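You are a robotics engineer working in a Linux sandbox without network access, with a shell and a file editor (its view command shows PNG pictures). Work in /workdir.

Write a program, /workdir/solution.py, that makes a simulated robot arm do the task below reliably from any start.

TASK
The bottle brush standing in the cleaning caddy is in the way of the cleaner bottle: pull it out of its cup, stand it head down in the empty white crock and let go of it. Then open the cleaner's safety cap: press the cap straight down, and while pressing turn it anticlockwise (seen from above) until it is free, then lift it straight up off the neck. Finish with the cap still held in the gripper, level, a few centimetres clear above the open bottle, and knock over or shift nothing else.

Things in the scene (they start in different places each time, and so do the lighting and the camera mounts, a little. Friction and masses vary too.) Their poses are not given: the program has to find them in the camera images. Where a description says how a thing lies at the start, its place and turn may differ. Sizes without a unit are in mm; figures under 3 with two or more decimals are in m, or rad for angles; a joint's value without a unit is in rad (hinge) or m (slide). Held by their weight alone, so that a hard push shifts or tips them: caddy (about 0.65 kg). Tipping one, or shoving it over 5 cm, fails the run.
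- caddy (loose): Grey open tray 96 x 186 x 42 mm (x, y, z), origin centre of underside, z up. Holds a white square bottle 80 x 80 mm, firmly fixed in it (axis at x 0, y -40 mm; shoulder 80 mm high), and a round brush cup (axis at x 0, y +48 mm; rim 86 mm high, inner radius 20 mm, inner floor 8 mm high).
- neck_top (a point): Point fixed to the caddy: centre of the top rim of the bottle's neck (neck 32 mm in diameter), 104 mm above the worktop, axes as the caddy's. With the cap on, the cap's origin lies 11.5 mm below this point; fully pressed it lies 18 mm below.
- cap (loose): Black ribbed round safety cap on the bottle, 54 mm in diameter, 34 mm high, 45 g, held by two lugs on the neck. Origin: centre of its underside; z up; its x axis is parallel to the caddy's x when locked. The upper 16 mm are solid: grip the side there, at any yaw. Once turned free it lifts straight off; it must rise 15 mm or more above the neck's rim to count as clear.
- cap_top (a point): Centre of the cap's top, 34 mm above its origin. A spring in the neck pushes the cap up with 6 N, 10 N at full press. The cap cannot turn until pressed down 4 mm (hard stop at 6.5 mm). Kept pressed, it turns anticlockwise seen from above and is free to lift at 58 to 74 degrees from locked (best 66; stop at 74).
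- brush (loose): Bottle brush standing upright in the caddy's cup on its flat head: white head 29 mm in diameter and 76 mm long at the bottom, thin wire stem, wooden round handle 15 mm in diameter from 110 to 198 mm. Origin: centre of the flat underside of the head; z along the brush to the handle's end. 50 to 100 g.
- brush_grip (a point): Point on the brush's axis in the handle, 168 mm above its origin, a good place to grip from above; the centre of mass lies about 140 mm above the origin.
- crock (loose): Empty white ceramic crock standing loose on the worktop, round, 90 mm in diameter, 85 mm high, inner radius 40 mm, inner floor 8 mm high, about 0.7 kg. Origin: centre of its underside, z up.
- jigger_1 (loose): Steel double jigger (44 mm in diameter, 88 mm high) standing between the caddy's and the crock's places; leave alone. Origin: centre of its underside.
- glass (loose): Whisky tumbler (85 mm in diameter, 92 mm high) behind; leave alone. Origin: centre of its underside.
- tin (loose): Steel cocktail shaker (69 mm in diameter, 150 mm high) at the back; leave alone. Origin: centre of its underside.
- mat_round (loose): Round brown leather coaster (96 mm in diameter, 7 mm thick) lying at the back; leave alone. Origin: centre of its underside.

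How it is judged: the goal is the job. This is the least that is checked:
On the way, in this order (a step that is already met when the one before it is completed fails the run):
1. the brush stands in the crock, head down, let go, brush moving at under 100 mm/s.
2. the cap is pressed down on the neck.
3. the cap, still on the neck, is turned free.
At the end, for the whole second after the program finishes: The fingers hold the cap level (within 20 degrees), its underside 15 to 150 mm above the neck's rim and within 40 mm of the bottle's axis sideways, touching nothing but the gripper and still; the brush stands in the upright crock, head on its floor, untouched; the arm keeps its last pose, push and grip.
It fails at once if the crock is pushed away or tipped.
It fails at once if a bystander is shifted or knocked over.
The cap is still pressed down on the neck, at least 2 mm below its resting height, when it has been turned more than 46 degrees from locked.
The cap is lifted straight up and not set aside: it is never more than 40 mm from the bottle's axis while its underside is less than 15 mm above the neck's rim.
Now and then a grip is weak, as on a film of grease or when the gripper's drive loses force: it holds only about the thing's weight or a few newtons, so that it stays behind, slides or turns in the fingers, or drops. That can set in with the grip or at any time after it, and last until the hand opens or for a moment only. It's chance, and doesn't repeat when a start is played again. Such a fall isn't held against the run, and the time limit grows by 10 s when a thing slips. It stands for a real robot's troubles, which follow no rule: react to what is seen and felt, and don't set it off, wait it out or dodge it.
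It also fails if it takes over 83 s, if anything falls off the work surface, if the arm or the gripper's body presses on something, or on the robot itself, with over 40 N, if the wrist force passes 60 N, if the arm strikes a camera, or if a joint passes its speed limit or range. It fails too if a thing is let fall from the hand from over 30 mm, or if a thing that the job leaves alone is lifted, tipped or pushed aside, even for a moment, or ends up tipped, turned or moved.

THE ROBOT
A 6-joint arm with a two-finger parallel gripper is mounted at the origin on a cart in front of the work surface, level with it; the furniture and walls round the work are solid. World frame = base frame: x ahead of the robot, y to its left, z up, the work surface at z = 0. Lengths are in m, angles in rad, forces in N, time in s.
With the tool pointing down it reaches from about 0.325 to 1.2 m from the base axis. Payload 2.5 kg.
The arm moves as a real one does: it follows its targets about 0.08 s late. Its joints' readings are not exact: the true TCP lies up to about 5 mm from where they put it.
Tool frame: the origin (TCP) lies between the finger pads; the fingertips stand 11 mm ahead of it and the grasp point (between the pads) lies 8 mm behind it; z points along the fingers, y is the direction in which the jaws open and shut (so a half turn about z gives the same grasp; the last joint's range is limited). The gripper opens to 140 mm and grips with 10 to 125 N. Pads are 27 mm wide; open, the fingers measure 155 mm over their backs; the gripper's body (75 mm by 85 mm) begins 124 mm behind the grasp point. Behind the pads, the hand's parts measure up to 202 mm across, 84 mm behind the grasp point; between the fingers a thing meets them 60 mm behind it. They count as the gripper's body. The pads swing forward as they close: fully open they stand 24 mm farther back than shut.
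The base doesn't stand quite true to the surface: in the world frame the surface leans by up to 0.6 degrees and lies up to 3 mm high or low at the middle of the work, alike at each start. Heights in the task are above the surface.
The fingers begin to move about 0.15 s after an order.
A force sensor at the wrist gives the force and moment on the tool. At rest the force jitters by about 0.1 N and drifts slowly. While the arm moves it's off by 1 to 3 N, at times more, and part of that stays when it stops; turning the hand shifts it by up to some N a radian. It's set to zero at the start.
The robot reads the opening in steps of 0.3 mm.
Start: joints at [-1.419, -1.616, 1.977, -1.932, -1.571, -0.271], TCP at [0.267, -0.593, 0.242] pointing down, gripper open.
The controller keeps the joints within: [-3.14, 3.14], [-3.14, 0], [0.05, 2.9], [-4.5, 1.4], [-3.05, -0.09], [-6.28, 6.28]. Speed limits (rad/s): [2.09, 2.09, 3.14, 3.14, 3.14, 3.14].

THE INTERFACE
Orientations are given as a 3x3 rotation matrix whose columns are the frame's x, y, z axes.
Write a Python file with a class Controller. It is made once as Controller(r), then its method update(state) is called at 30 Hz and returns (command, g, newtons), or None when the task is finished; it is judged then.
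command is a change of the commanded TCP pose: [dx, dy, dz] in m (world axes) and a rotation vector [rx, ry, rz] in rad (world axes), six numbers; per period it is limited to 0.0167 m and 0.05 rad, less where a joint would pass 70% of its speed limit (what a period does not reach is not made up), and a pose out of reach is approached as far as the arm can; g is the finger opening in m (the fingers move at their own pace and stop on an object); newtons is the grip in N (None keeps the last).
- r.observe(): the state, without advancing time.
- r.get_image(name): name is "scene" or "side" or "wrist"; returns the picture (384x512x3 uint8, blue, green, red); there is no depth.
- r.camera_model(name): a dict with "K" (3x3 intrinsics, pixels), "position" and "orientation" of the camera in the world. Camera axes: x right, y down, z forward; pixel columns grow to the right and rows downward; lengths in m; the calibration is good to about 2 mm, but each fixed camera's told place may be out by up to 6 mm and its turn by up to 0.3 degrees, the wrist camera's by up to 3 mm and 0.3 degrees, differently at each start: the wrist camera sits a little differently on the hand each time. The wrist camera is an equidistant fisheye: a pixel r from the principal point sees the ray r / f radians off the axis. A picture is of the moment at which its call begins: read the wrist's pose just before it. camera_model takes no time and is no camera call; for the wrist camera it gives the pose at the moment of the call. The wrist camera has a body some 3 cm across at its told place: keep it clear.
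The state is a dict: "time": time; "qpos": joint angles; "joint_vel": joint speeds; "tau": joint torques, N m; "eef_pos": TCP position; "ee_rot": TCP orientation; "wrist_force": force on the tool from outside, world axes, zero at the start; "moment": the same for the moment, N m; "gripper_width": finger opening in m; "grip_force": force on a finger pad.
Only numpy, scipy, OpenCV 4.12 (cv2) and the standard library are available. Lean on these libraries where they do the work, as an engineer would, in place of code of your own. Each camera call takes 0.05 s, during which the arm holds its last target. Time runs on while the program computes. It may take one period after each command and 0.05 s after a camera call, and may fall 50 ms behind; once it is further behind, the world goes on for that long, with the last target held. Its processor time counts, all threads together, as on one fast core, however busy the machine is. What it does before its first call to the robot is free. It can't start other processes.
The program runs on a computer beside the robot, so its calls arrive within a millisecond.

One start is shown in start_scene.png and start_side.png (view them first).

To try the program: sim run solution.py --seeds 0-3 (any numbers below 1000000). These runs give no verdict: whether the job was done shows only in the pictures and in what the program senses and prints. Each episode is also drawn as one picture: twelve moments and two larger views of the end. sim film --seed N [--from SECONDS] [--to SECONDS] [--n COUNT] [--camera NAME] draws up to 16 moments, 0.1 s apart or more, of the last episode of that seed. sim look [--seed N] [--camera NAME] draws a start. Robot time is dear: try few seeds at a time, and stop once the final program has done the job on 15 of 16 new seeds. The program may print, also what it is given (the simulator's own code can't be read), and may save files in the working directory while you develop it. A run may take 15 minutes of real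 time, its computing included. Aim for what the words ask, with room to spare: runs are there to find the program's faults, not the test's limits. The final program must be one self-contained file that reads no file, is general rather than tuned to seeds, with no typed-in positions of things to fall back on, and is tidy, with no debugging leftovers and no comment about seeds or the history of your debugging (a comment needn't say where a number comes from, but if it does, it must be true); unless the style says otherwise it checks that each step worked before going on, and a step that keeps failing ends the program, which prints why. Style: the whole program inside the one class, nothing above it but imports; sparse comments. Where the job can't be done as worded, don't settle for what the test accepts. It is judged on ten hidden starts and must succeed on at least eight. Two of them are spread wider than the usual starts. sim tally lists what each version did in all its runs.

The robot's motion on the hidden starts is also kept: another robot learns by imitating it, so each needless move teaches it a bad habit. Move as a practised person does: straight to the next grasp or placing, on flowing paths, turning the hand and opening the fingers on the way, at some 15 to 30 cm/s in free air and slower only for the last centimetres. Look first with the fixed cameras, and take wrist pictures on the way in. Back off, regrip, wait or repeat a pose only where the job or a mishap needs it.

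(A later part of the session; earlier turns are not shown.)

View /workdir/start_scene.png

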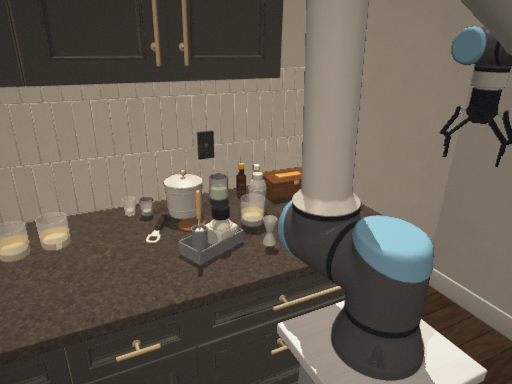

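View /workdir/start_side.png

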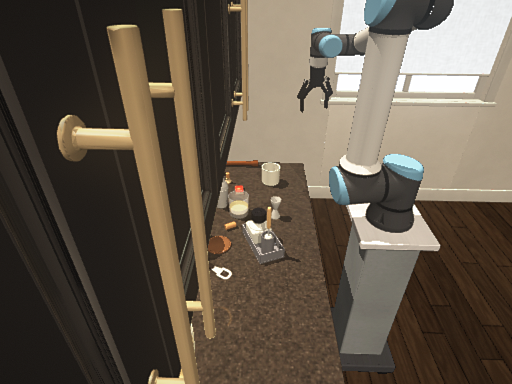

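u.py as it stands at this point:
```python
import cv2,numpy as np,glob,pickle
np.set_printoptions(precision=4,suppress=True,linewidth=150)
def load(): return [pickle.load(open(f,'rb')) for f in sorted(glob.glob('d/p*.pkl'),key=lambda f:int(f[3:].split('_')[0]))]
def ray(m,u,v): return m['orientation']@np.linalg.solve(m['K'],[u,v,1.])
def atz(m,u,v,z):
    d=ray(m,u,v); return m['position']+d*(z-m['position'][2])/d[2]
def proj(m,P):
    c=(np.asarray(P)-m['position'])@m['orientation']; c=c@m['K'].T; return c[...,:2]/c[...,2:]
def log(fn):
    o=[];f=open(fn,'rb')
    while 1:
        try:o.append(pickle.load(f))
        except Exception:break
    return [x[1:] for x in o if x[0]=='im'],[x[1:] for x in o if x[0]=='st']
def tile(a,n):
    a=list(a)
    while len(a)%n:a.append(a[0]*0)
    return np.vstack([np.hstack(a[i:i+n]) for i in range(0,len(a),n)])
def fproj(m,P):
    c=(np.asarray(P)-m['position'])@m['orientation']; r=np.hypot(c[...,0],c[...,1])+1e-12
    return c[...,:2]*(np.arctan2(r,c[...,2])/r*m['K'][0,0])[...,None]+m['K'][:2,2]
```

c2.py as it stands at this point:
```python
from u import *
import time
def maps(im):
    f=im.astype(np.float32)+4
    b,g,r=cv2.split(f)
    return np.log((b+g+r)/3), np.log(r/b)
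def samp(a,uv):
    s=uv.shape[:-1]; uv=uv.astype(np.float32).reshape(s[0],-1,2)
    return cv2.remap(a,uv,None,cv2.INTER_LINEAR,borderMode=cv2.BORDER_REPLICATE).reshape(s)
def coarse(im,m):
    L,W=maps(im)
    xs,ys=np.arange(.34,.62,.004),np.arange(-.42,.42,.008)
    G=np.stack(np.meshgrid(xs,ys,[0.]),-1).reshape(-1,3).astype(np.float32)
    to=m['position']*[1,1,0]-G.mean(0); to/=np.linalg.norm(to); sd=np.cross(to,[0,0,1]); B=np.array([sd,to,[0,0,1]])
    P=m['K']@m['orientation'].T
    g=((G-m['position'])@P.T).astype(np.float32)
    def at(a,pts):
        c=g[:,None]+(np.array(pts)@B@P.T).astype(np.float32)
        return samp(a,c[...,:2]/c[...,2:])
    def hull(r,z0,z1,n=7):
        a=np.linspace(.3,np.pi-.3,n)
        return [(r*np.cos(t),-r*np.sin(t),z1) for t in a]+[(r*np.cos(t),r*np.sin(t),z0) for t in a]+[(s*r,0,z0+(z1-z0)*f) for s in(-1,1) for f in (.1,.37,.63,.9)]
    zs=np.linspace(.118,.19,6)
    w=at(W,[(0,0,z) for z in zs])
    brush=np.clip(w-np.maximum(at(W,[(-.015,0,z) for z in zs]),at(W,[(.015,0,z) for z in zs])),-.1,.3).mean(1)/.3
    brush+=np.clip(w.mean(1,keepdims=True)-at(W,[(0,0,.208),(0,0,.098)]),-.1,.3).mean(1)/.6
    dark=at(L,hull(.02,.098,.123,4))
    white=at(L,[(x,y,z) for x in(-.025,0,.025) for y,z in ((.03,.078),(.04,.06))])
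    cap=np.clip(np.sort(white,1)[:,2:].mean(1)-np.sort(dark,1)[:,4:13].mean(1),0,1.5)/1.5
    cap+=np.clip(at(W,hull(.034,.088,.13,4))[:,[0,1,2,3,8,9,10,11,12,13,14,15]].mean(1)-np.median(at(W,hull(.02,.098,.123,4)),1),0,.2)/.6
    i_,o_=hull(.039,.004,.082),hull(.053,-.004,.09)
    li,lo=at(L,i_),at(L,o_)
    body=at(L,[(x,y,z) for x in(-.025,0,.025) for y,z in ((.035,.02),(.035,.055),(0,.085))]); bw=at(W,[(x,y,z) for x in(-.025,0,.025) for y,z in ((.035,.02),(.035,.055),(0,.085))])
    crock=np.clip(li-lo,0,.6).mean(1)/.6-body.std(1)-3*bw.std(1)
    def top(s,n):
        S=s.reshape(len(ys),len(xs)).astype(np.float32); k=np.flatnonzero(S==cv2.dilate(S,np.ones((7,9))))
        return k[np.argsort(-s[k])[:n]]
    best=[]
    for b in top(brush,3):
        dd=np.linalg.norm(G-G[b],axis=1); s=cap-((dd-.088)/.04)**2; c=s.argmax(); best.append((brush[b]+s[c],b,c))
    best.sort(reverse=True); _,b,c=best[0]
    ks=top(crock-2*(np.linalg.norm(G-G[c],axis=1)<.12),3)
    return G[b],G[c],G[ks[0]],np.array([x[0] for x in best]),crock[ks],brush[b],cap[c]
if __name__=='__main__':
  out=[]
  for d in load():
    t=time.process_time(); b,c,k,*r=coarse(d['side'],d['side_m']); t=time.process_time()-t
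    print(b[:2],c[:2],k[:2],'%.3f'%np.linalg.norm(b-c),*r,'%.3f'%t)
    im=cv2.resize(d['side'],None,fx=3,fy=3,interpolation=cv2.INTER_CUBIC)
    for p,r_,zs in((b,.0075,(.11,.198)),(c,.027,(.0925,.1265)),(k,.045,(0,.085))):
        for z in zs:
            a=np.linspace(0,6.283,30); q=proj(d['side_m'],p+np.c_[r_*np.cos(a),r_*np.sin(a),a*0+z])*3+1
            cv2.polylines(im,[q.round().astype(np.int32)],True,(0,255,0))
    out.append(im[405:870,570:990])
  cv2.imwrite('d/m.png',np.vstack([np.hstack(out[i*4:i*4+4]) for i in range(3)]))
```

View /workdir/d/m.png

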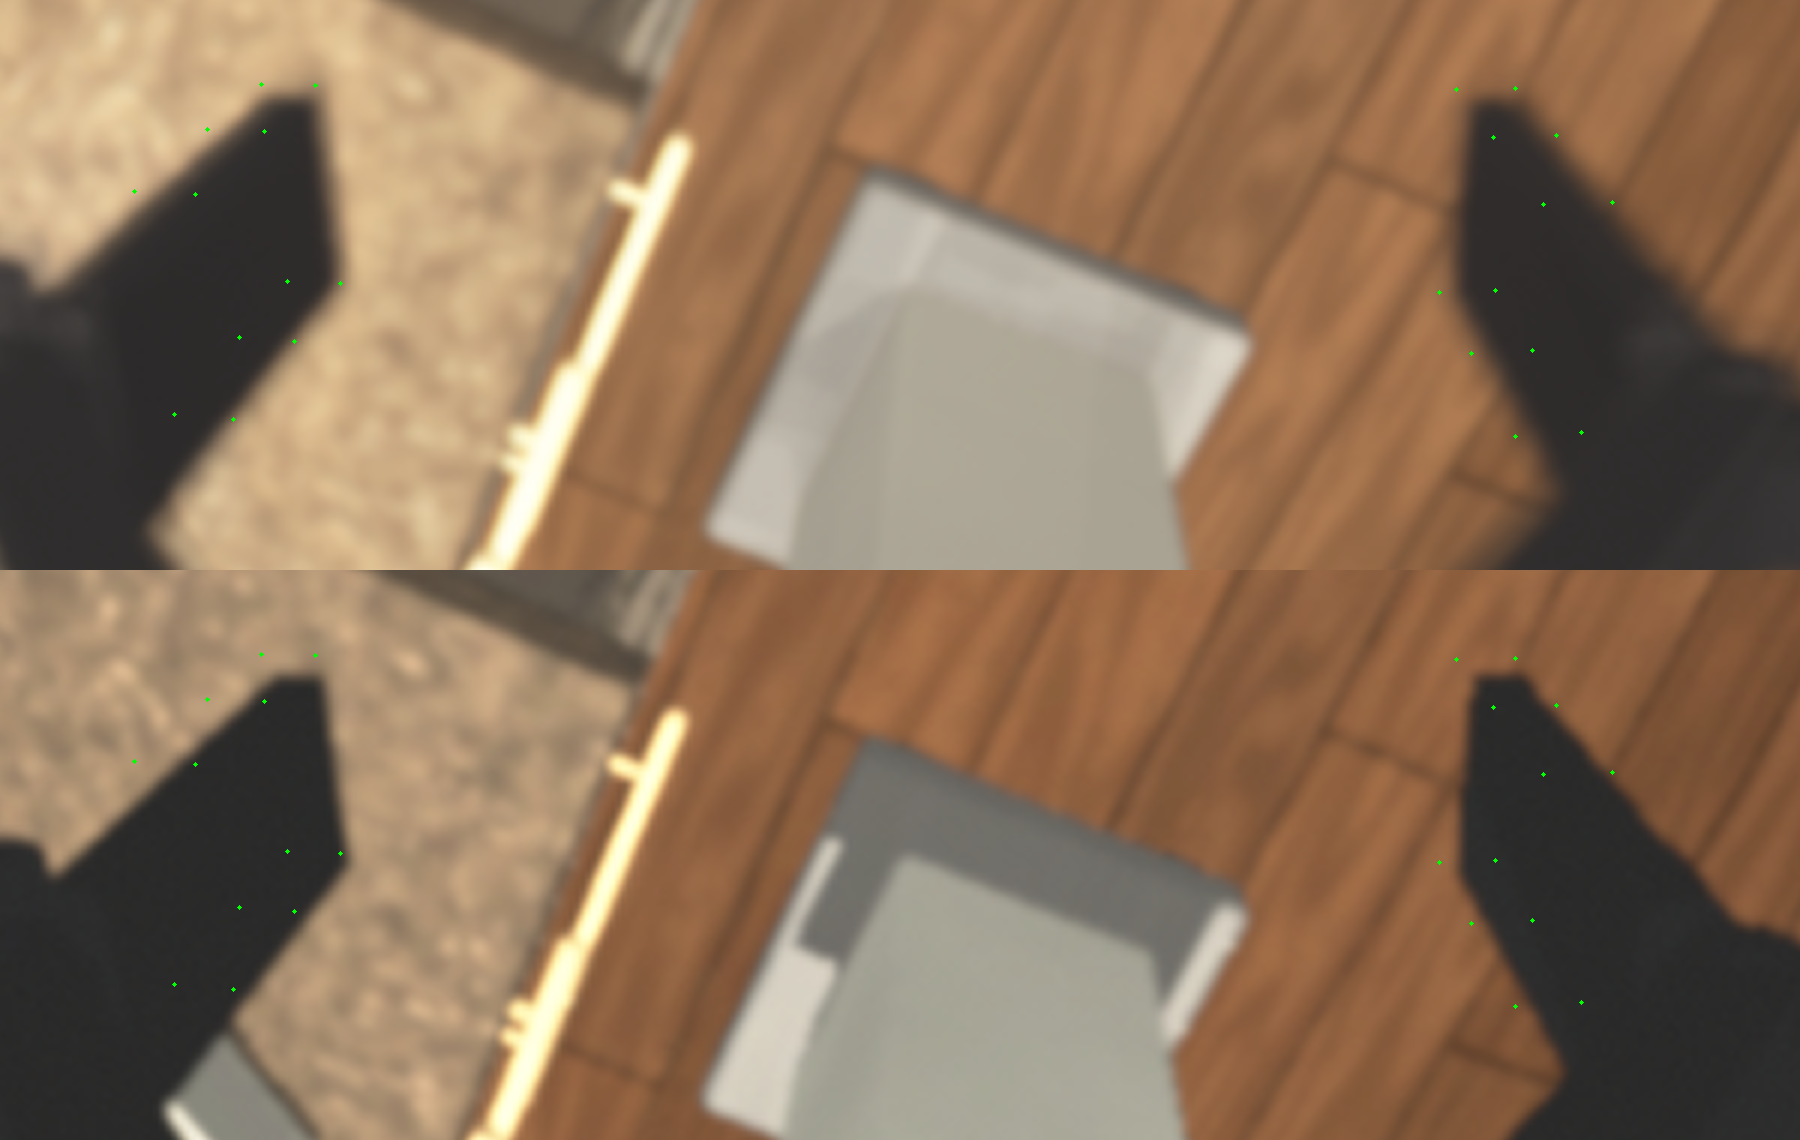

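```bash
cd /workdir; cat > vis.py <<'E'
import cv2
import numpy as np
from scipy.spatial.transform import Rotation, Slerp
class V:
    UP = np.array([0.0, 0.0, 1.0])
    mount = np.zeros(3)
    def look(self, name="wrist"):
        state, model = self.r.observe(), self.r.camera_model(name)
        blue, green, red = cv2.split(self.r.get_image(name).astype(np.float32) + 4)
        grey = (blue + green + red) / 3
        tcp, hand = np.array(state["eef_pos"]), np.array(state["ee_rot"])
        fisheye = name == "wrist"
        return dict(
            K=np.array(model["K"]), R=np.array(model["orientation"]), fisheye=fisheye,
            eye=np.array(model["position"]) + (hand @ self.mount if fisheye else 0),
            tcp=tcp, hand=hand, width=state["gripper_width"],
            light=cv2.log(grey), root=cv2.sqrt(grey) / 6, warm=cv2.log(red / blue))

    def project(self, view, points):
        c = (points - view["eye"]) @ view["R"]
        if view["fisheye"]:
            off = np.hypot(c[..., 0], c[..., 1]) + 1e-9
            scale = np.arctan2(off, c[..., 2]) / off
        else:
            scale = 1 / c[..., 2]
        return c[..., :2] * scale[..., None] * np.diag(view["K"])[:2] + view["K"][:2, 2]

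    def sample(self, image, uv):
        flat = uv.astype(np.float32).reshape(len(uv), -1, 2)
        out = cv2.remap(image, flat, None, cv2.INTER_LINEAR, borderMode=cv2.BORDER_REPLICATE)
        return out.reshape(uv.shape[:-1])

    def cylinder(self, base, radius, low, high, axis=UP):
        a = np.cross(axis, np.eye(3)[np.abs(axis).argmin()])
        a /= np.linalg.norm(a)
        t = np.linspace(0, 2 * np.pi, 32, endpoint=False)[:, None]
        ring = base + radius * (np.cos(t) * a + np.sin(t) * np.cross(axis, a))
        return np.vstack([ring + low * axis, ring + high * axis])

    def outline(self, view, solid, count=48):
        """Points on a convex solid's silhouette and their outward normals in the picture."""
        uv = self.project(view, solid)
        hull = cv2.convexHull(uv.astype(np.float32), returnPoints=False).ravel()
        hull = np.r_[hull, hull[0]]
        side = np.diff(uv[hull], axis=0)
        length = np.linalg.norm(side, axis=1)
        along = np.r_[0, np.cumsum(length)]
        at = (np.arange(count) + 0.5) / count * along[-1]
        k = np.searchsorted(along, at) - 1
        points = np.stack([np.interp(at, along, c) for c in solid[hull].T], 1)
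        return points, side[k, ::-1] * [1, -1] / length[k, None]

    def unhidden(self, view, points):
        uv = self.project(view, points)
        half = view["width"] / 2
        tips = self.project(view, view["tcp"] + np.array([[0.0135, -half, self.tip(view["width"])], [0.0135, half, self.tip(view["width"])]]) @ view["hand"].T)
        between = (uv[:, 0] > tips[:, 0].min() + 7) & (uv[:, 0] < tips[:, 0].max() - 7) & (uv[:, 1] < 300)
        return (uv > 6).all(1) & (uv[:, 0] < 505) & (between | (uv[:, 1] < tips[:, 1].min() - 4))

    def tip(self, width):
        return 0.011 - 0.024 * (width / 0.14) ** 2

    def register(self, view, image, points, normals, shifts, contrast):
        """Find the shift that lays an outline on the edges where the image falls outwards."""
        uv = self.project(view, points + shifts[:, None])
        fall = self.sample(image, uv - 2 * normals) - self.sample(image, uv + 2 * normals)
        shift = shifts[np.clip(fall, -contrast / 2, contrast).mean(1).argmax()]
        steps = np.arange(-4, 4.1, 0.25)
        uv = self.project(view, points + shift)
        line = uv[:, None] + steps[:, None] * normals[:, None]
        fall = self.sample(image, line - normals[:, None]) - self.sample(image, line + normals[:, None])
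        peak = fall.max(1)
        near = np.abs(steps - steps[fall.argmax(1), None]) < 1.6
        mass = np.clip(fall - 0.5 * peak[:, None], 0, None) * near + 1e-9
        error = mass @ steps / mass.sum(1)
        J = np.stack([((self.project(view, points + shift + d) - uv) * normals).sum(1) / 1e-3
                      for d in 1e-3 * np.eye(3)] + [np.ones(len(uv))], 1)
        strength = np.clip(peak / contrast, 0, 1) ** 2
        weight = strength
        for _ in range(5):
            H = J.T * weight @ J + np.diag([2e3, 2e3, 2e4, 4])
            fit = np.linalg.solve(H, J.T * weight @ error)
            weight = strength / (1 + ((error - J @ fit) / 0.6) ** 2)
        self.dbg=(uv+error[:,None]*normals,weight,fit[3])
        return shift + fit[:3], np.linalg.inv(H)[:3, :3] * 4, weight.mean()

    def grid(self, reach, step, height=0.0):
        xy = np.arange(-reach, reach + 1e-6, step)
        return np.stack(np.meshgrid(xy, xy, [height]), -1).reshape(-1, 3)

    def calibrate(self, view):
        points, normals = [], []
        tip, half = self.tip(view["width"]), view["width"] / 2
        for side in (-1, 1):
            pad = np.array([[x, side * y, z] for x in (-0.0135, 0.0135) for y in (half, half + 0.0075) for z in (tip, tip - 0.04)])
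            p, n = self.outline(view, view["tcp"] + pad @ view["hand"].T, 60)
            keep = (p - view["tcp"]) @ view["hand"][:, 2] > tip - 0.02
            points.append(p[keep]); normals.append(n[keep])
        shift, _, quality = self.register(view, -view["root"], np.vstack(points), np.vstack(normals), self.grid(0.006, 0.001), 0.15)
        return -view["hand"].T @ shift, quality

    def measure(self, view, name, at, reach):
        shape, image, contrast = {
            "brush": ((0.0075, 0.110, 0.198), view["warm"], 0.12),
            "cap": ((0.027, 0.0925, 0.1265), -view["root"], 0.2),
            "crock": ((0.045, 0.0, 0.085), view["root"], 0.2)}[name]
        points, normals = self.outline(view, self.cylinder(at, *shape))
        seen = self.unhidden(view, points)
        if seen.mean() < 0.6: return None
        shift, cov, quality = self.register(view, image, points[seen], normals[seen], self.grid(reach, 0.002), contrast)
        return at + shift, cov, quality
E
cat > t1.py <<'E'
from u import *
from vis import V
from c2 import coarse
import time,sys
class R:
    def set(s,st,m,im): s.a=st,m,im
    def observe(s): return s.a[0]
    def camera_model(s,n): return s.a[1]
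    def get_image(s,n): return s.a[2]
v=V(); v.r=R()
for d in load():
    v.r.set(d['st'],d['wrist_m'],d['wrist']); a,q=v.calibrate(v.look()); print(a*1e3,q,v.dbg[2])
out=[]
for f in sorted(glob.glob('logs/*')):
    I,S=log(f); est=dict(zip(('brush','cap','crock'),coarse(I[0][3],I[0][2])[:3])); print(est)
    v.mount=np.zeros(3); v.r.set(*I[1][1:]); v.mount=v.calibrate(v.look())[0]; print(v.mount)
    for n in est:
      for i,x in enumerate(I[8::2]):
        v.r.set(*x[1:]); t=time.process_time(); w=v.look(); r=v.measure(w,n,est[n].astype(float),.03); t=time.process_time()-t
        if r is None: continue
        p,C,q=r; d=p-w['eye']; 
        print(n,i,p*1e3,np.sqrt(np.diag(C))*1e3,'q%.2f dil %.2f t%.3f'%(q,v.dbg[2],t),'z0:',(p-C[:,2]/C[2,2]*p[2])[:2]*1e3)
        if i%2==0:
          c=v.dbg[0].mean(0); im=cv2.resize(cv2.getRectSubPix(x[3],(80,80),tuple(c)),None,fx=3,fy=3,interpolation=cv2.INTER_CUBIC)
          for u,wt in zip(*v.dbg[:2]): cv2.circle(im,tuple(((u-c+39.5)*3+1).round().astype(int)),1,(0,255,0) if wt>.4 else (0,0,255),-1)
          out.append(im)
cv2.imwrite('d/m.png',tile(out,8))
E
python3 t1.py
```

View /workdir/d/m.png

```text
[ 1.2789  1.1178 -0.2278] 0.792377439390878 -0.9386033153633643
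[ 1.7235 -1.6569  0.2561] 0.8161189641127325 -0.9319803509655198
[ 2.2273 -1.5084 -1.1488] 0.8551816185585086 -1.0144105519587094
[-0.0528 -0.9332  0.4909] 0.8832860273053966 -1.0173868469663876
[-2.2097 -1.6151 -1.861 ] 0.8515083256143577 -1.0331177866396617
[-0.4812 -1.0375 -2.5919] 0.8055611181138865 -0.9181364963987815
[ 0.2671 -1.7828  1.537 ] 0.8223526107720873 -1.0343907337890135
[ 0.3383 -0.3127  0.0777] 0.8146038952943991 -1.030740110105156
[ 0.839  -0.0082 -0.1845] 0.8464408994984047 -1.0646141425077849
[-0.15   -2.2791 -0.0628] 0.8797887625684098 -0.9244050511949373
[ 1.7462  1.0518 -2.0189] 0.8398882198234152 -0.9215538341156086
[ 2.4997 -2.0921 -1.9966] 0.8369360104930754 -0.9504160510940781
{'brush': array([0.428, 0.14 , 0.   ], dtype=float32), 'cap': array([0.464, 0.06 , 0.   ], dtype=float32), 'crock': array([ 0.532, -0.26 ,  0.   ], dtype=float32)}
[ 0.0013  0.0011 -0.0002]
brush 2 [431.2513 150.9001   0.3922] [ 5.2898  2.7335 13.4809] q0.74 dil 0.31 t0.013 z0: [431.3979 150.9759]
brush 3 [431.1402 147.5921  -6.0126] [ 5.3869  0.5724 10.9811] q0.60 dil 0.07 t0.014 z0: [428.2383 147.807 ]
brush 4 [430.6588 147.6102  -5.4121] [ 5.5709  0.5765 11.4939] q0.64 dil 0.05 t0.016 z0: [428.0723 147.7986]
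brush 5 [428.9097 150.9706  -4.4858] [ 3.8843  3.049  12.8254] q0.61 dil -0.05 t0.020 z0: [427.5899 149.9394]
brush 6 [428.1732 157.5742  -5.4103] [ 2.0977  7.8688 11.575 ] q0.69 dil 0.16 t0.017 z0: [427.24   153.9523]
brush 7 [427.1578 159.6216   1.2829] [ 0.9724 12.8499 13.4017] q0.86 dil 0.30 t0.012 z0: [427.2264 160.8208]
brush 10 [426.5863 162.3861  -5.1072] [ 0.5463 10.0992 10.0625] q0.79 dil 0.27 t0.014 z0: [426.4412 157.3322]
brush 11 [425.6534 153.0194  -4.5041] [ 0.4941  5.5862 12.4913] q0.72 dil -0.01 t0.013 z0: [425.564  151.0359]
brush 12 [425.791  149.3531  -5.0442] [ 1.292   1.6157 12.6509] q0.65 dil -0.53 t0.013 z0: [425.318  148.7421]
cap 2 [469.9419  72.9398  -3.9166] [ 5.2213  0.6447 10.7374] q0.83 dil -0.29 t0.016 z0: [468.0537  73.0216]
cap 3 [469.3409  71.7892  -1.5043] [ 4.8168  2.6875 10.4534] q0.89 dil -0.15 t0.011 z0: [468.6653  72.1625]
cap 5 [469.4068  72.7145  -3.0795] [ 3.9837  0.7265 11.6499] q0.69 dil -0.29 t0.014 z0: [468.3736  72.7311]
cap 6 [469.1222  74.8609  -2.9334] [ 2.8946  4.1999 11.6377] q0.76 dil -0.30 t0.017 z0: [468.4144  73.821 ]
cap 7 [469.7699  76.539   -3.1422] [ 1.9766  8.4712 11.5483] q0.80 dil -0.29 t0.019 z0: [469.2691  74.248 ]
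cap 10 [469.2759  75.7333  -3.0405] [ 1.6194  6.3951 10.8255] q0.76 dil -0.25 t0.013 z0: [468.8579  73.9508]
cap 11 [468.3007  73.5231  -4.7218] [ 1.5496  1.5298 10.8672] q0.79 dil -0.37 t0.016 z0: [467.6759  72.9091]
cap 12 [468.3183  72.5882  -4.5375] [1.9672 1.4605 9.8945] q0.77 dil -0.26 t0.019 z0: [467.4511  73.2092]
crock 5 [ 530.9762 -257.2636   -1.0087] [ 4.5898  7.7678 11.023 ] q0.84 dil -0.06 t0.007 z0: [ 530.5758 -256.5641]
crock 6 [ 531.362  -255.1396   -1.4907] [ 3.7664  4.3197 10.3689] q0.74 dil -0.08 t0.009 z0: [ 530.8362 -254.5325]
crock 7 [ 531.4418 -252.8279   -0.6591] [ 3.0358  1.2642 10.1773] q0.69 dil -0.08 t0.009 z0: [ 531.2524 -252.7646]
crock 8 [ 532.1345 -251.9304   -1.0377] [2.7362 0.6298 7.3695] q0.70 dil -0.04 t0.008 z0: [ 531.7704 -251.9059]
crock 9 [ 532.1481 -251.9382   -1.5227] [2.7264 0.6379 7.1875] q0.68 dil -0.08 t0.009 z0: [ 531.5937 -251.8979]
crock 10 [ 531.0126 -254.0049   -0.9682] [2.7666 2.7785 9.5033] q0.69 dil -0.04 t0.008 z0: [ 530.7442 -253.7347]
{'brush': array([0.536, 0.284, 0.   ], dtype=float32), 'cap': array([0.536, 0.196, 0.   ], dtype=float32), 'crock': array([ 0.416, -0.156,  0.   ], dtype=float32)}
[ 0.0022 -0.0015 -0.0012]
brush 3 [529.2219 284.807   -2.9506] [ 5.7656  0.7029 12.6911] q0.57 dil 0.11 t0.012 z0: [527.9065 284.6887]
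brush 4 [530.1353 282.1567  -6.1925] [ 5.8631  0.8598 11.6496] q0.60 dil -0.13 t0.010 z0: [527.0553 282.5604]
brush 5 [529.0136 282.7046  -3.1303] [ 5.1829  0.5484 12.9863] q0.52 dil 0.01 t0.009 z0: [527.7972 282.723 ]
brush 6 [530.9561 288.423   -0.3835] [ 5.3855  5.0374 13.3964] q0.75 dil 0.15 t0.009 z0: [530.8081 288.2838]
brush 11 [535.3639 296.8407   1.0068] [ 7.7253 12.649  13.1744] q0.87 dil 0.12 t0.007 z0: [535.9379 297.7829]
brush 12 [533.7146 293.0667  -5.9369] [4.6453 5.4577 9.9955] q0.75 dil 0.16 t0.010 z0: [530.9992 289.8706]
brush 13 [528.0673 284.6379  -2.9906] [ 4.2661  1.0379 12.7171] q0.58 dil 0.01 t0.009 z0: [527.0835 284.4189]
cap 2 [524.0315 200.7503  -2.3043] [ 4.9613  2.1823 11.6499] q0.71 dil -0.18 t0.007 z0: [523.0897 200.3494]
cap 3 [522.599  197.3164  -5.8714] [ 3.4201  2.3236 10.5426] q0.83 dil -0.44 t0.010 z0: [520.7245 198.5682]
cap 4 [522.1165 195.9928  -5.1466] [3.2108 3.0792 9.3397] q0.82 dil -0.25 t0.009 z0: [520.3737 197.6615]
cap 5 [521.8209 195.7822  -5.6972] [ 3.2941  2.6278 11.2399] q0.73 dil -0.45 t0.010 z0: [520.1891 197.0686]
cap 6 [523.1483 198.4482  -5.1907] [ 4.3044  1.6871 11.5908] q0.79 dil -0.47 t0.009 z0: [521.2481 197.7543]
cap 11 [525.347  202.3491   1.3807] [ 6.312   7.8295 11.9154] q0.48 dil 0.11 t0.009 z0: [526.0623 203.2384]
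cap 12 [524.7954 200.9117  -5.0091] [ 3.7741  2.0774 10.57  ] q0.72 dil -0.34 t0.010 z0: [523.035  199.9754]
cap 13 [522.1549 197.2801  -4.392 ] [ 2.3935  2.1176 10.1467] q0.76 dil -0.26 t0.009 z0: [521.1501 198.1604]
crock 0 [ 405.4135 -166.0551   -0.286 ] [2.5689 1.4566 9.2641] q0.67 dil -0.04 t0.009 z0: [ 405.3376 -166.0938]
crock 1 [ 403.3403 -168.0111   -2.6777] [2.0159 3.224  9.1617] q0.66 dil -0.12 t0.009 z0: [ 402.7993 -167.095 ]
crock 2 [ 402.8123 -172.2102   -5.5617] [1.1363 6.9789 9.4643] q0.77 dil -0.13 t0.009 z0: [ 402.3111 -168.1552]
crock 3 [ 401.2707 -172.2842   -0.6926] [ 0.9815 11.3385 11.6703] q0.83 dil 0.00 t0.007 z0: [ 401.2842 -171.6313]
crock 5 [ 400.773  -174.0756    0.8375] [ 0.9762 11.1719 11.6311] q0.83 dil 0.10 t0.007 z0: [ 400.754  -174.8573]
crock 6 [ 401.7378 -173.1925   -4.4694] [ 0.9991  7.155  10.3835] q0.81 dil -0.14 t0.009 z0: [ 401.4769 -170.1485]
crock 7 [ 402.9124 -169.8751   -2.207 ] [ 1.8324  4.0363 10.3564] q0.69 dil -0.08 t0.010 z0: [ 402.5683 -169.0351]
crock 8 [ 404.3128 -167.833     0.2815] [2.7488 1.0988 9.7376] q0.66 dil 0.02 t0.009 z0: [ 404.3887 -167.8564]
crock 9 [ 406.0349 -167.4232   -1.8906] [2.5857 0.7965 6.9448] q0.71 dil -0.05 t0.008 z0: [ 405.372  -167.2737]
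crock 10 [ 405.7456 -167.4488   -1.3207] [2.633  0.8014 7.099 ] q0.72 dil -0.05 t0.009 z0: [ 405.2743 -167.3428]
crock 11 [ 404.0802 -167.3576   -1.0649] [1.953  3.0819 9.341 ] q0.61 dil -0.01 t0.009 z0: [ 403.8782 -167.0187]
crock 12 [ 402.9511 -171.4719   -4.6407] [0.8831 7.0134 9.7692] q0.79 dil -0.15 t0.008 z0: [ 402.9367 -168.1907]
```

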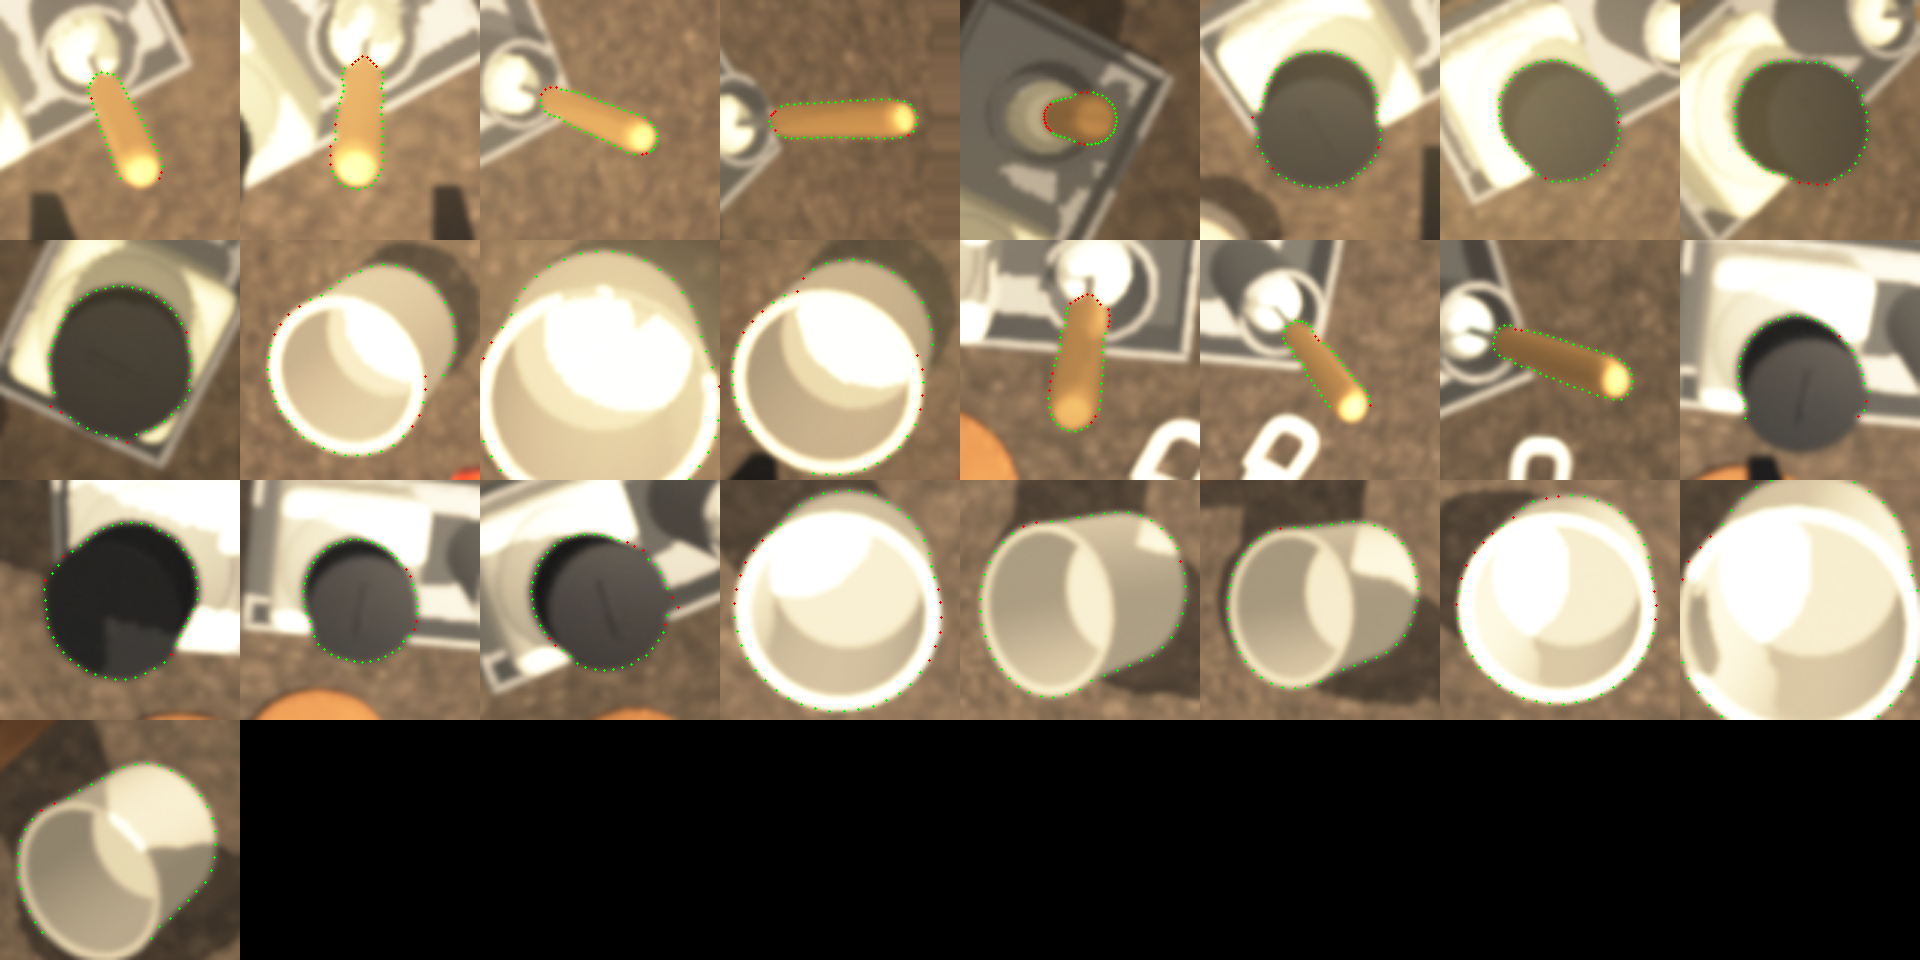

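```bash
cd /workdir; cat > t2.py <<'E'
from u import *
from vis import V
from c2 import coarse
from scipy.optimize import least_squares
import sys
class R:
    def set(s,st,m,im): s.a=st,m,im
    def observe(s): return s.a[0]
    def camera_model(s,n): return s.a[1]
    def get_image(s,n): return s.a[2]
v=V(); v.r=R()
def sd(P,uv):
    h=cv2.convexHull(P.astype(np.float32),returnPoints=False).ravel(); A=P[h];B=np.roll(A,-1,0);n=(B-A)[:,::-1]*[1,-1];n/=np.linalg.norm(n,axis=1)[:,None]
    return ((uv[:,None]-A)*n).sum(2).max(1)
for f in sorted(glob.glob('logs/*')):
    I,S=log(f); est=dict(zip(('brush','cap','crock'),coarse(I[0][3],I[0][2])[:3]))
    v.mount=np.zeros(3); v.r.set(*I[1][1:]); v.mount=v.calibrate(v.look())[0]
    obs=[]
    for k,n in enumerate(est):
      for i,x in enumerate(I[7:]):
        v.r.set(*x[1:]); w=v.look(); r=v.measure(w,n,est[n].astype(float),.03)
        if r is None or r[2]<.5: continue
        obs.append((k,w,v.dbg[0],np.sqrt(v.dbg[1])))
    def res(p,free):
        o=[]
        for k,w,uv,wt in obs:
            b=p[k*3:k*3+3]; w=dict(w); K=w['K'].copy(); K[:2,:2]*=1+p[9]; w['K']=K
            if k==0: s=np.vstack([v.cylinder(b,.0075,.115+p[13],.190),v.cylinder(b,.004,.11+p[13],.198)])
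            if k==1: s=v.cylinder(b,.027,.0925+p[14],.1265)
            if k==2: s=v.cylinder(b,.045,0+p[15],.085)
            o.append((sd(v.project(w,s),uv)-p[10+k])*wt)
        return np.r_[np.concatenate(o),p[9]*(0 if free else 1e5)]
    for free in(0,1):
        r=least_squares(res,np.r_[est['brush'],est['cap'],est['crock'],np.zeros(7)],args=(free,),loss='soft_l1',f_scale=.4,x_scale='jac',max_nfev=15); print(r.x*1e3,r.cost,len(r.fun))
E
python3 t2.py
```

```text
[ 425.5567  148.0379   12.2219  467.8792   73.0506    0.7339  529.3318 -252.0418    5.1896   -0.0002  -60.952  -501.9841 -549.8242   -2.7365
    1.1939    2.0078] 133.96379365530908 2150
[ 425.1202  148.046    13.2973  467.4222   73.1369    2.0922  528.7044 -252.0292    6.7138   -3.1364  -56.6561 -519.8687 -573.5928   -2.4472
    0.9981    1.9213] 131.16198580946593 2150
[ 525.2939  283.4938   12.8701  520.2125  198.5246    1.5753  402.869  -166.606     3.7583    0.0004  -16.3331 -677.3033 -453.3678   -0.6651
    3.375     2.0742] 270.85086053271027 2380
[ 527.1567  283.3022    8.1137  521.7374  198.1565   -2.1876  405.017  -166.49     -0.9581   10.4614   15.6224 -651.6731 -471.5723   -0.5707
    3.6709    1.8742] 247.82684495587927 2380
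```

```bash
cd /workdir; cat > v1.py <<'E'
import cv2
import numpy as np
from scipy.spatial.transform import Rotation, Slerp


class Controller:
    UP = np.array([0.0, 0.0, 1.0])
    DT = 1 / 30

    def __init__(self, r):
        cv2.setNumThreads(0)
        self.r = r
        self.state = r.observe()
        self.pos = np.array(self.state["eef_pos"])
        self.rot = Rotation.from_matrix(self.state["ee_rot"])
        self.opening, self.grip = 0.14, 30.0
        self.mount = np.zeros(3)
        self.at, self.cov = {}, {}
        self.job = self.run()

    def update(self, state):
        self.state = state
        return next(self.job, None)

    def step(self, pos=None, rot=None):
        move = np.zeros(3) if pos is None else pos - self.pos
        turn = np.zeros(3) if rot is None else (rot * self.rot.inv()).as_rotvec()
        move = move * min(1, 0.016 / (np.linalg.norm(move) + 1e-12))
        turn = turn * min(1, 0.048 / (np.linalg.norm(turn) + 1e-12))
        self.pos = self.pos + move
        self.rot = Rotation.from_rotvec(turn) * self.rot
        return np.r_[move, turn], self.opening, self.grip

    def hand(self, yaw, lean):
        return Rotation.from_euler("xyz", [np.pi, lean, yaw])

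    def path(self, corners, radius):
        corners = np.array([self.pos, *corners])
        legs = np.diff(corners, axis=0)
        length = np.linalg.norm(legs, axis=1) + 1e-9
        share = np.r_[0.9, np.full(len(legs), 0.5)][:len(legs)]
        share[-1] = 0.9
        cut = np.minimum(radius, share * length)[:, None] * legs / length[:, None]
        t = np.linspace(0, 1, 24)[:, None]
        bends = [c - (1 - t) ** 2 * a + t ** 2 * b for c, a, b in zip(corners[1:], cut, cut[1:])]
        return np.vstack([corners[:1], *bends, corners[-1:]])

    def glide(self, corners, rot=None, speed=0.28, arrive=0.0, radius=0.06, turn=(0, 0.85), aim=None):
        points = self.path(corners, radius)
        along = np.r_[0, np.cumsum(np.linalg.norm(np.diff(points, axis=0), axis=1))]
        total = along[-1] + 1e-9
        rot = self.rot if rot is None else rot
        slerp = Slerp([0, 1], Rotation.concatenate([self.rot, rot]))
        angle = (rot * self.rot.inv()).magnitude()
        speed = min(speed, 0.85 * (turn[1] - turn[0]) * total / (angle + 1e-9))
        planned, shift = self.at[aim].copy() if aim else 0, np.zeros(3)
        done = v = 0
        while done < total:
            v = min(v + 0.8 * self.DT, speed, np.sqrt(0.5 * (total - done) + max(arrive, 0.01) ** 2))
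            done = min(total, done + v * self.DT)
            f = np.clip((done / total - turn[0]) / (turn[1] - turn[0]), 0, 1)
            if aim:
                shift += np.clip(0.25 * (self.at[aim] - planned - shift), -0.002, 0.002)
            pos = np.array([np.interp(done, along, c) for c in points.T])
            yield total - done, self.step(pos + shift, slerp(f * f * (3 - 2 * f)))

    def track(self, view, names):
        for name in names:
            reach = np.clip(3 * np.sqrt(self.cov[name][:2, :2].trace()), 0.01, 0.036)
            found = self.measure(view, name, self.at[name], reach)
            if found is None or found[2] < 0.45:
                print('  miss', name, found and found[2])
                continue
            prior = self.cov[name] + np.diag([1e-6, 1e-6, 0])
            gain = prior @ np.linalg.inv(prior + found[1])
            self.at[name] = self.at[name] + gain @ (found[0] - self.at[name])
            self.cov[name] = prior - gain @ prior
            print('  %.2f'%self.state['time'], name, self.at[name] * 1e3, 'q%.2f' % found[2])

    def travel(self, moves, shots, names):
        shots = list(shots)
        for left, command in moves:
            yield command
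            if shots and left < shots[0]:
                shots = [s for s in shots if s < left]
                self.track(self.look(), names)

    def wait(self, n):
        for _ in range(n):
            yield self.step()

    def close(self, newtons):
        self.opening, self.grip = 0.0, newtons
        for i in range(40):
            w = self.state["gripper_width"]
            yield self.step()
            if self.state["grip_force"] > 0.6 * newtons and abs(w - self.state["gripper_width"]) < 5e-4:
                break

    def run(self):
        UP = self.UP
        b, c, k, *_ = coarse(self.r.get_image('side'), self.r.camera_model('side'))
        self.at = dict(brush=b.astype(float), cap=c.astype(float), crock=k.astype(float))
        self.cov = {n: np.diag([0.012, 0.02, 0.004]) ** 2 for n in self.at}
        self.mount = self.calibrate(self.look())[0]
        print(self.at, self.mount)
        at = self.at
        lean = np.arcsin(np.clip((max(b[0], k[0]) - .49) / .25, 0, .4))
        self.opening = .07
        yield from self.travel(self.glide([b + .265 * UP, b + .168 * UP], self.hand(np.pi, lean), radius=.09, turn=(0,.7), aim='brush'), (.22, .11, .05), at)
        yield from self.close(30)
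        self.look()
        hold = self.pos - at['brush']
        print('hold', hold, self.state['gripper_width'])
        top = at['crock'] + hold
        yield from self.travel(self.glide([self.pos + .145 * UP, top + .145 * UP, top + .008 * UP], arrive=.015, aim='crock'), (.3,.16,.08), ['crock'])
        f0 = self.state['wrist_force'][2]
        for i in range(60):
            yield self.step(self.pos - .0005 * UP)
            if i<5: f0 = self.state['wrist_force'][2]
            if self.state['wrist_force'][2] - f0 > 3: break
        print('down', self.state['time'], self.state['eef_pos'] - at['crock'] - hold)
        yield self.step(self.state['eef_pos'])
        self.opening = .07
        yield from self.wait(8)
        self.opening = .09
        c = at['cap']
        lean = np.arcsin(np.clip((c[0] - .495) / .3, 0, .35))
        up = self.pos + .085 * UP
        yield from self.travel(self.glide([up, c + .21 * UP, c + .113 * UP], self.hand(np.pi - .58, lean), turn=(.15,.8), aim='cap'), (.3, .16, .08, .04), at)
        yield from self.wait(3)
        self.look()
        yield from self.close(60)
        self.look()
        f0 = self.state['wrist_force'][2]
        print('press', self.state['time'])
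        for i in range(40):
            yield self.step(self.pos - .0004 * UP)
            if self.state['wrist_force'][2] - f0 > 13: break
        yield self.step(self.state['eef_pos'])
        yield from self.wait(4)
        r0 = self.rot
        print('turn', self.state['time'])
        for f in np.linspace(0, 1, 45):
            yield self.step(None, Rotation.from_rotvec(UP * np.radians(66) * f * f * (3 - 2 * f)) * r0)
        yield from self.wait(4)
        self.look()
        print('lift', self.state['time'])
        yield from self.travel(self.glide([self.pos + .052 * UP], speed=.06), (), ())
        yield from self.wait(6)
        self.look()

E
sed -i 's/(0.0075, 0.110, 0.198)/(0.0075, 0.118, 0.205)/' vis.py
sed -i 's/linspace(.118,.19,6)/linspace(.126,.198,6)/; s/(0,0,.208),(0,0,.098)/(0,0,.216),(0,0,.106)/' c2.py
(cat v1.py; sed -n '/def look/,$p' vis.py; sed -n '/^def maps/,/^if __name/p' c2.py | head -n -1; cat wrap.py) > dev.py; mkdir old; mv logs/* old; sim run dev.py --seeds 1-2
```

```text
seed 1: ran (16.98 s)
  peaks (forces smoothed over 0.04 s; joint_speed as a share of its limit): {'wrist_N': 21.61, 'joint_speed': 0.48}
  printed:
    LOG /workdir/logs/217431_1686.pkl
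    {'brush': array([0.428, 0.148, 0.   ]), 'cap': array([0.464, 0.068, 0.   ]), 'crock': array([ 0.532, -0.26 ,  0.   ])} [ 0.0013  0.0011 -0.0002]
      miss brush None
      miss cap None
      miss crock None
      3.22 brush [428.5617 149.1333   0.1114] q0.79
      3.22 cap [468.114   72.7122  -0.3742] q0.88
      miss crock None
      3.57 brush [425.8006 148.0811  -1.4638] q0.60
      3.57 cap [468.3033  72.4412  -0.2996] q0.78
      miss crock None
    hold [0.    0.    0.168] 0.013817
      6.10 crock [ 530.9756 -254.8915   -0.3244] q0.75
      6.65 crock [ 530.5966 -253.975     0.5012] q0.63
      7.00 crock [ 530.783  -252.5869    1.6533] q0.60
    down 8.6167 [ 0.0001 -0.     -0.0038]
      miss brush 0.10801685848332274
      9.68 cap [468.2428  73.1583   1.1656] q0.80
      9.68 crock [ 530.538  -252.8368    1.66  ] q0.73
      miss brush 0.028240815122991963
      10.23 cap [467.8221  73.073    1.1167] q0.74
      miss crock None
      miss brush 0.0034126126024771157
      10.62 cap [467.4023  73.3768   0.8601] q0.75
      miss crock None
      miss brush 0.014607330318378728
      10.90 cap [467.5375  73.4697   0.7324] q0.73
      miss crock None
    press 11.9667
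    turn 12.7833
    lift 14.4167
seed 2: ran (17.82 s)
  peaks (forces smoothed over 0.04 s; joint_speed as a share of its limit): {'wrist_N': 22.88, 'joint_speed': 0.54}
  printed:
    LOG /workdir/logs/217430_1687.pkl
    {'brush': array([0.536, 0.3  , 0.   ]), 'cap': array([0.536, 0.212, 0.   ]), 'crock': array([ 0.416, -0.156,  0.   ])} [ 0.0022 -0.0015 -0.0012]
      miss brush None
      miss cap None
      3.03 crock [ 402.7055 -169.1834   -0.524 ] q0.72
      3.48 brush [529.3546 285.9873  -0.2338] q0.73
      3.48 cap [521.4867 198.5929  -1.1626] q0.75
      miss crock None
      3.83 brush [525.0989 283.5103  -1.1873] q0.55
      3.83 cap [520.7399 197.9794  -1.0558] q0.82
      miss crock None
    hold [0.    0.    0.168] 0.013817
      6.57 crock [ 402.9552 -169.9285   -1.1098] q0.76
      7.12 crock [ 403.8505 -168.6381    0.481 ] q0.73
      7.47 crock [ 404.3949 -167.4352    1.3909] q0.65
    down 9.25 [-0.0001  0.     -0.0065]
      miss brush None
      10.52 cap [521.0438 199.1542   2.4388] q0.63
      10.52 crock [ 403.7625 -167.0601    0.97  ] q0.67
      miss brush 0.05559203858905379
      11.07 cap [521.4468 199.3152   2.235 ] q0.78
      miss crock None
      miss brush 0.06527547370799705
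      11.45 cap [520.5481 198.7373   2.4551] q0.73
      miss crock None
      miss brush 0.060880466288547985
      11.73 cap [519.9379 198.5859   2.1935] q0.68
      miss crock None
    press 12.7667
    turn 13.6167
    lift 15.25
seed 1 drawn, picture: /workdir/pics/film_16_1.png
seed 2 drawn, picture: /workdir/pics/film_16_2.png
2 run
```

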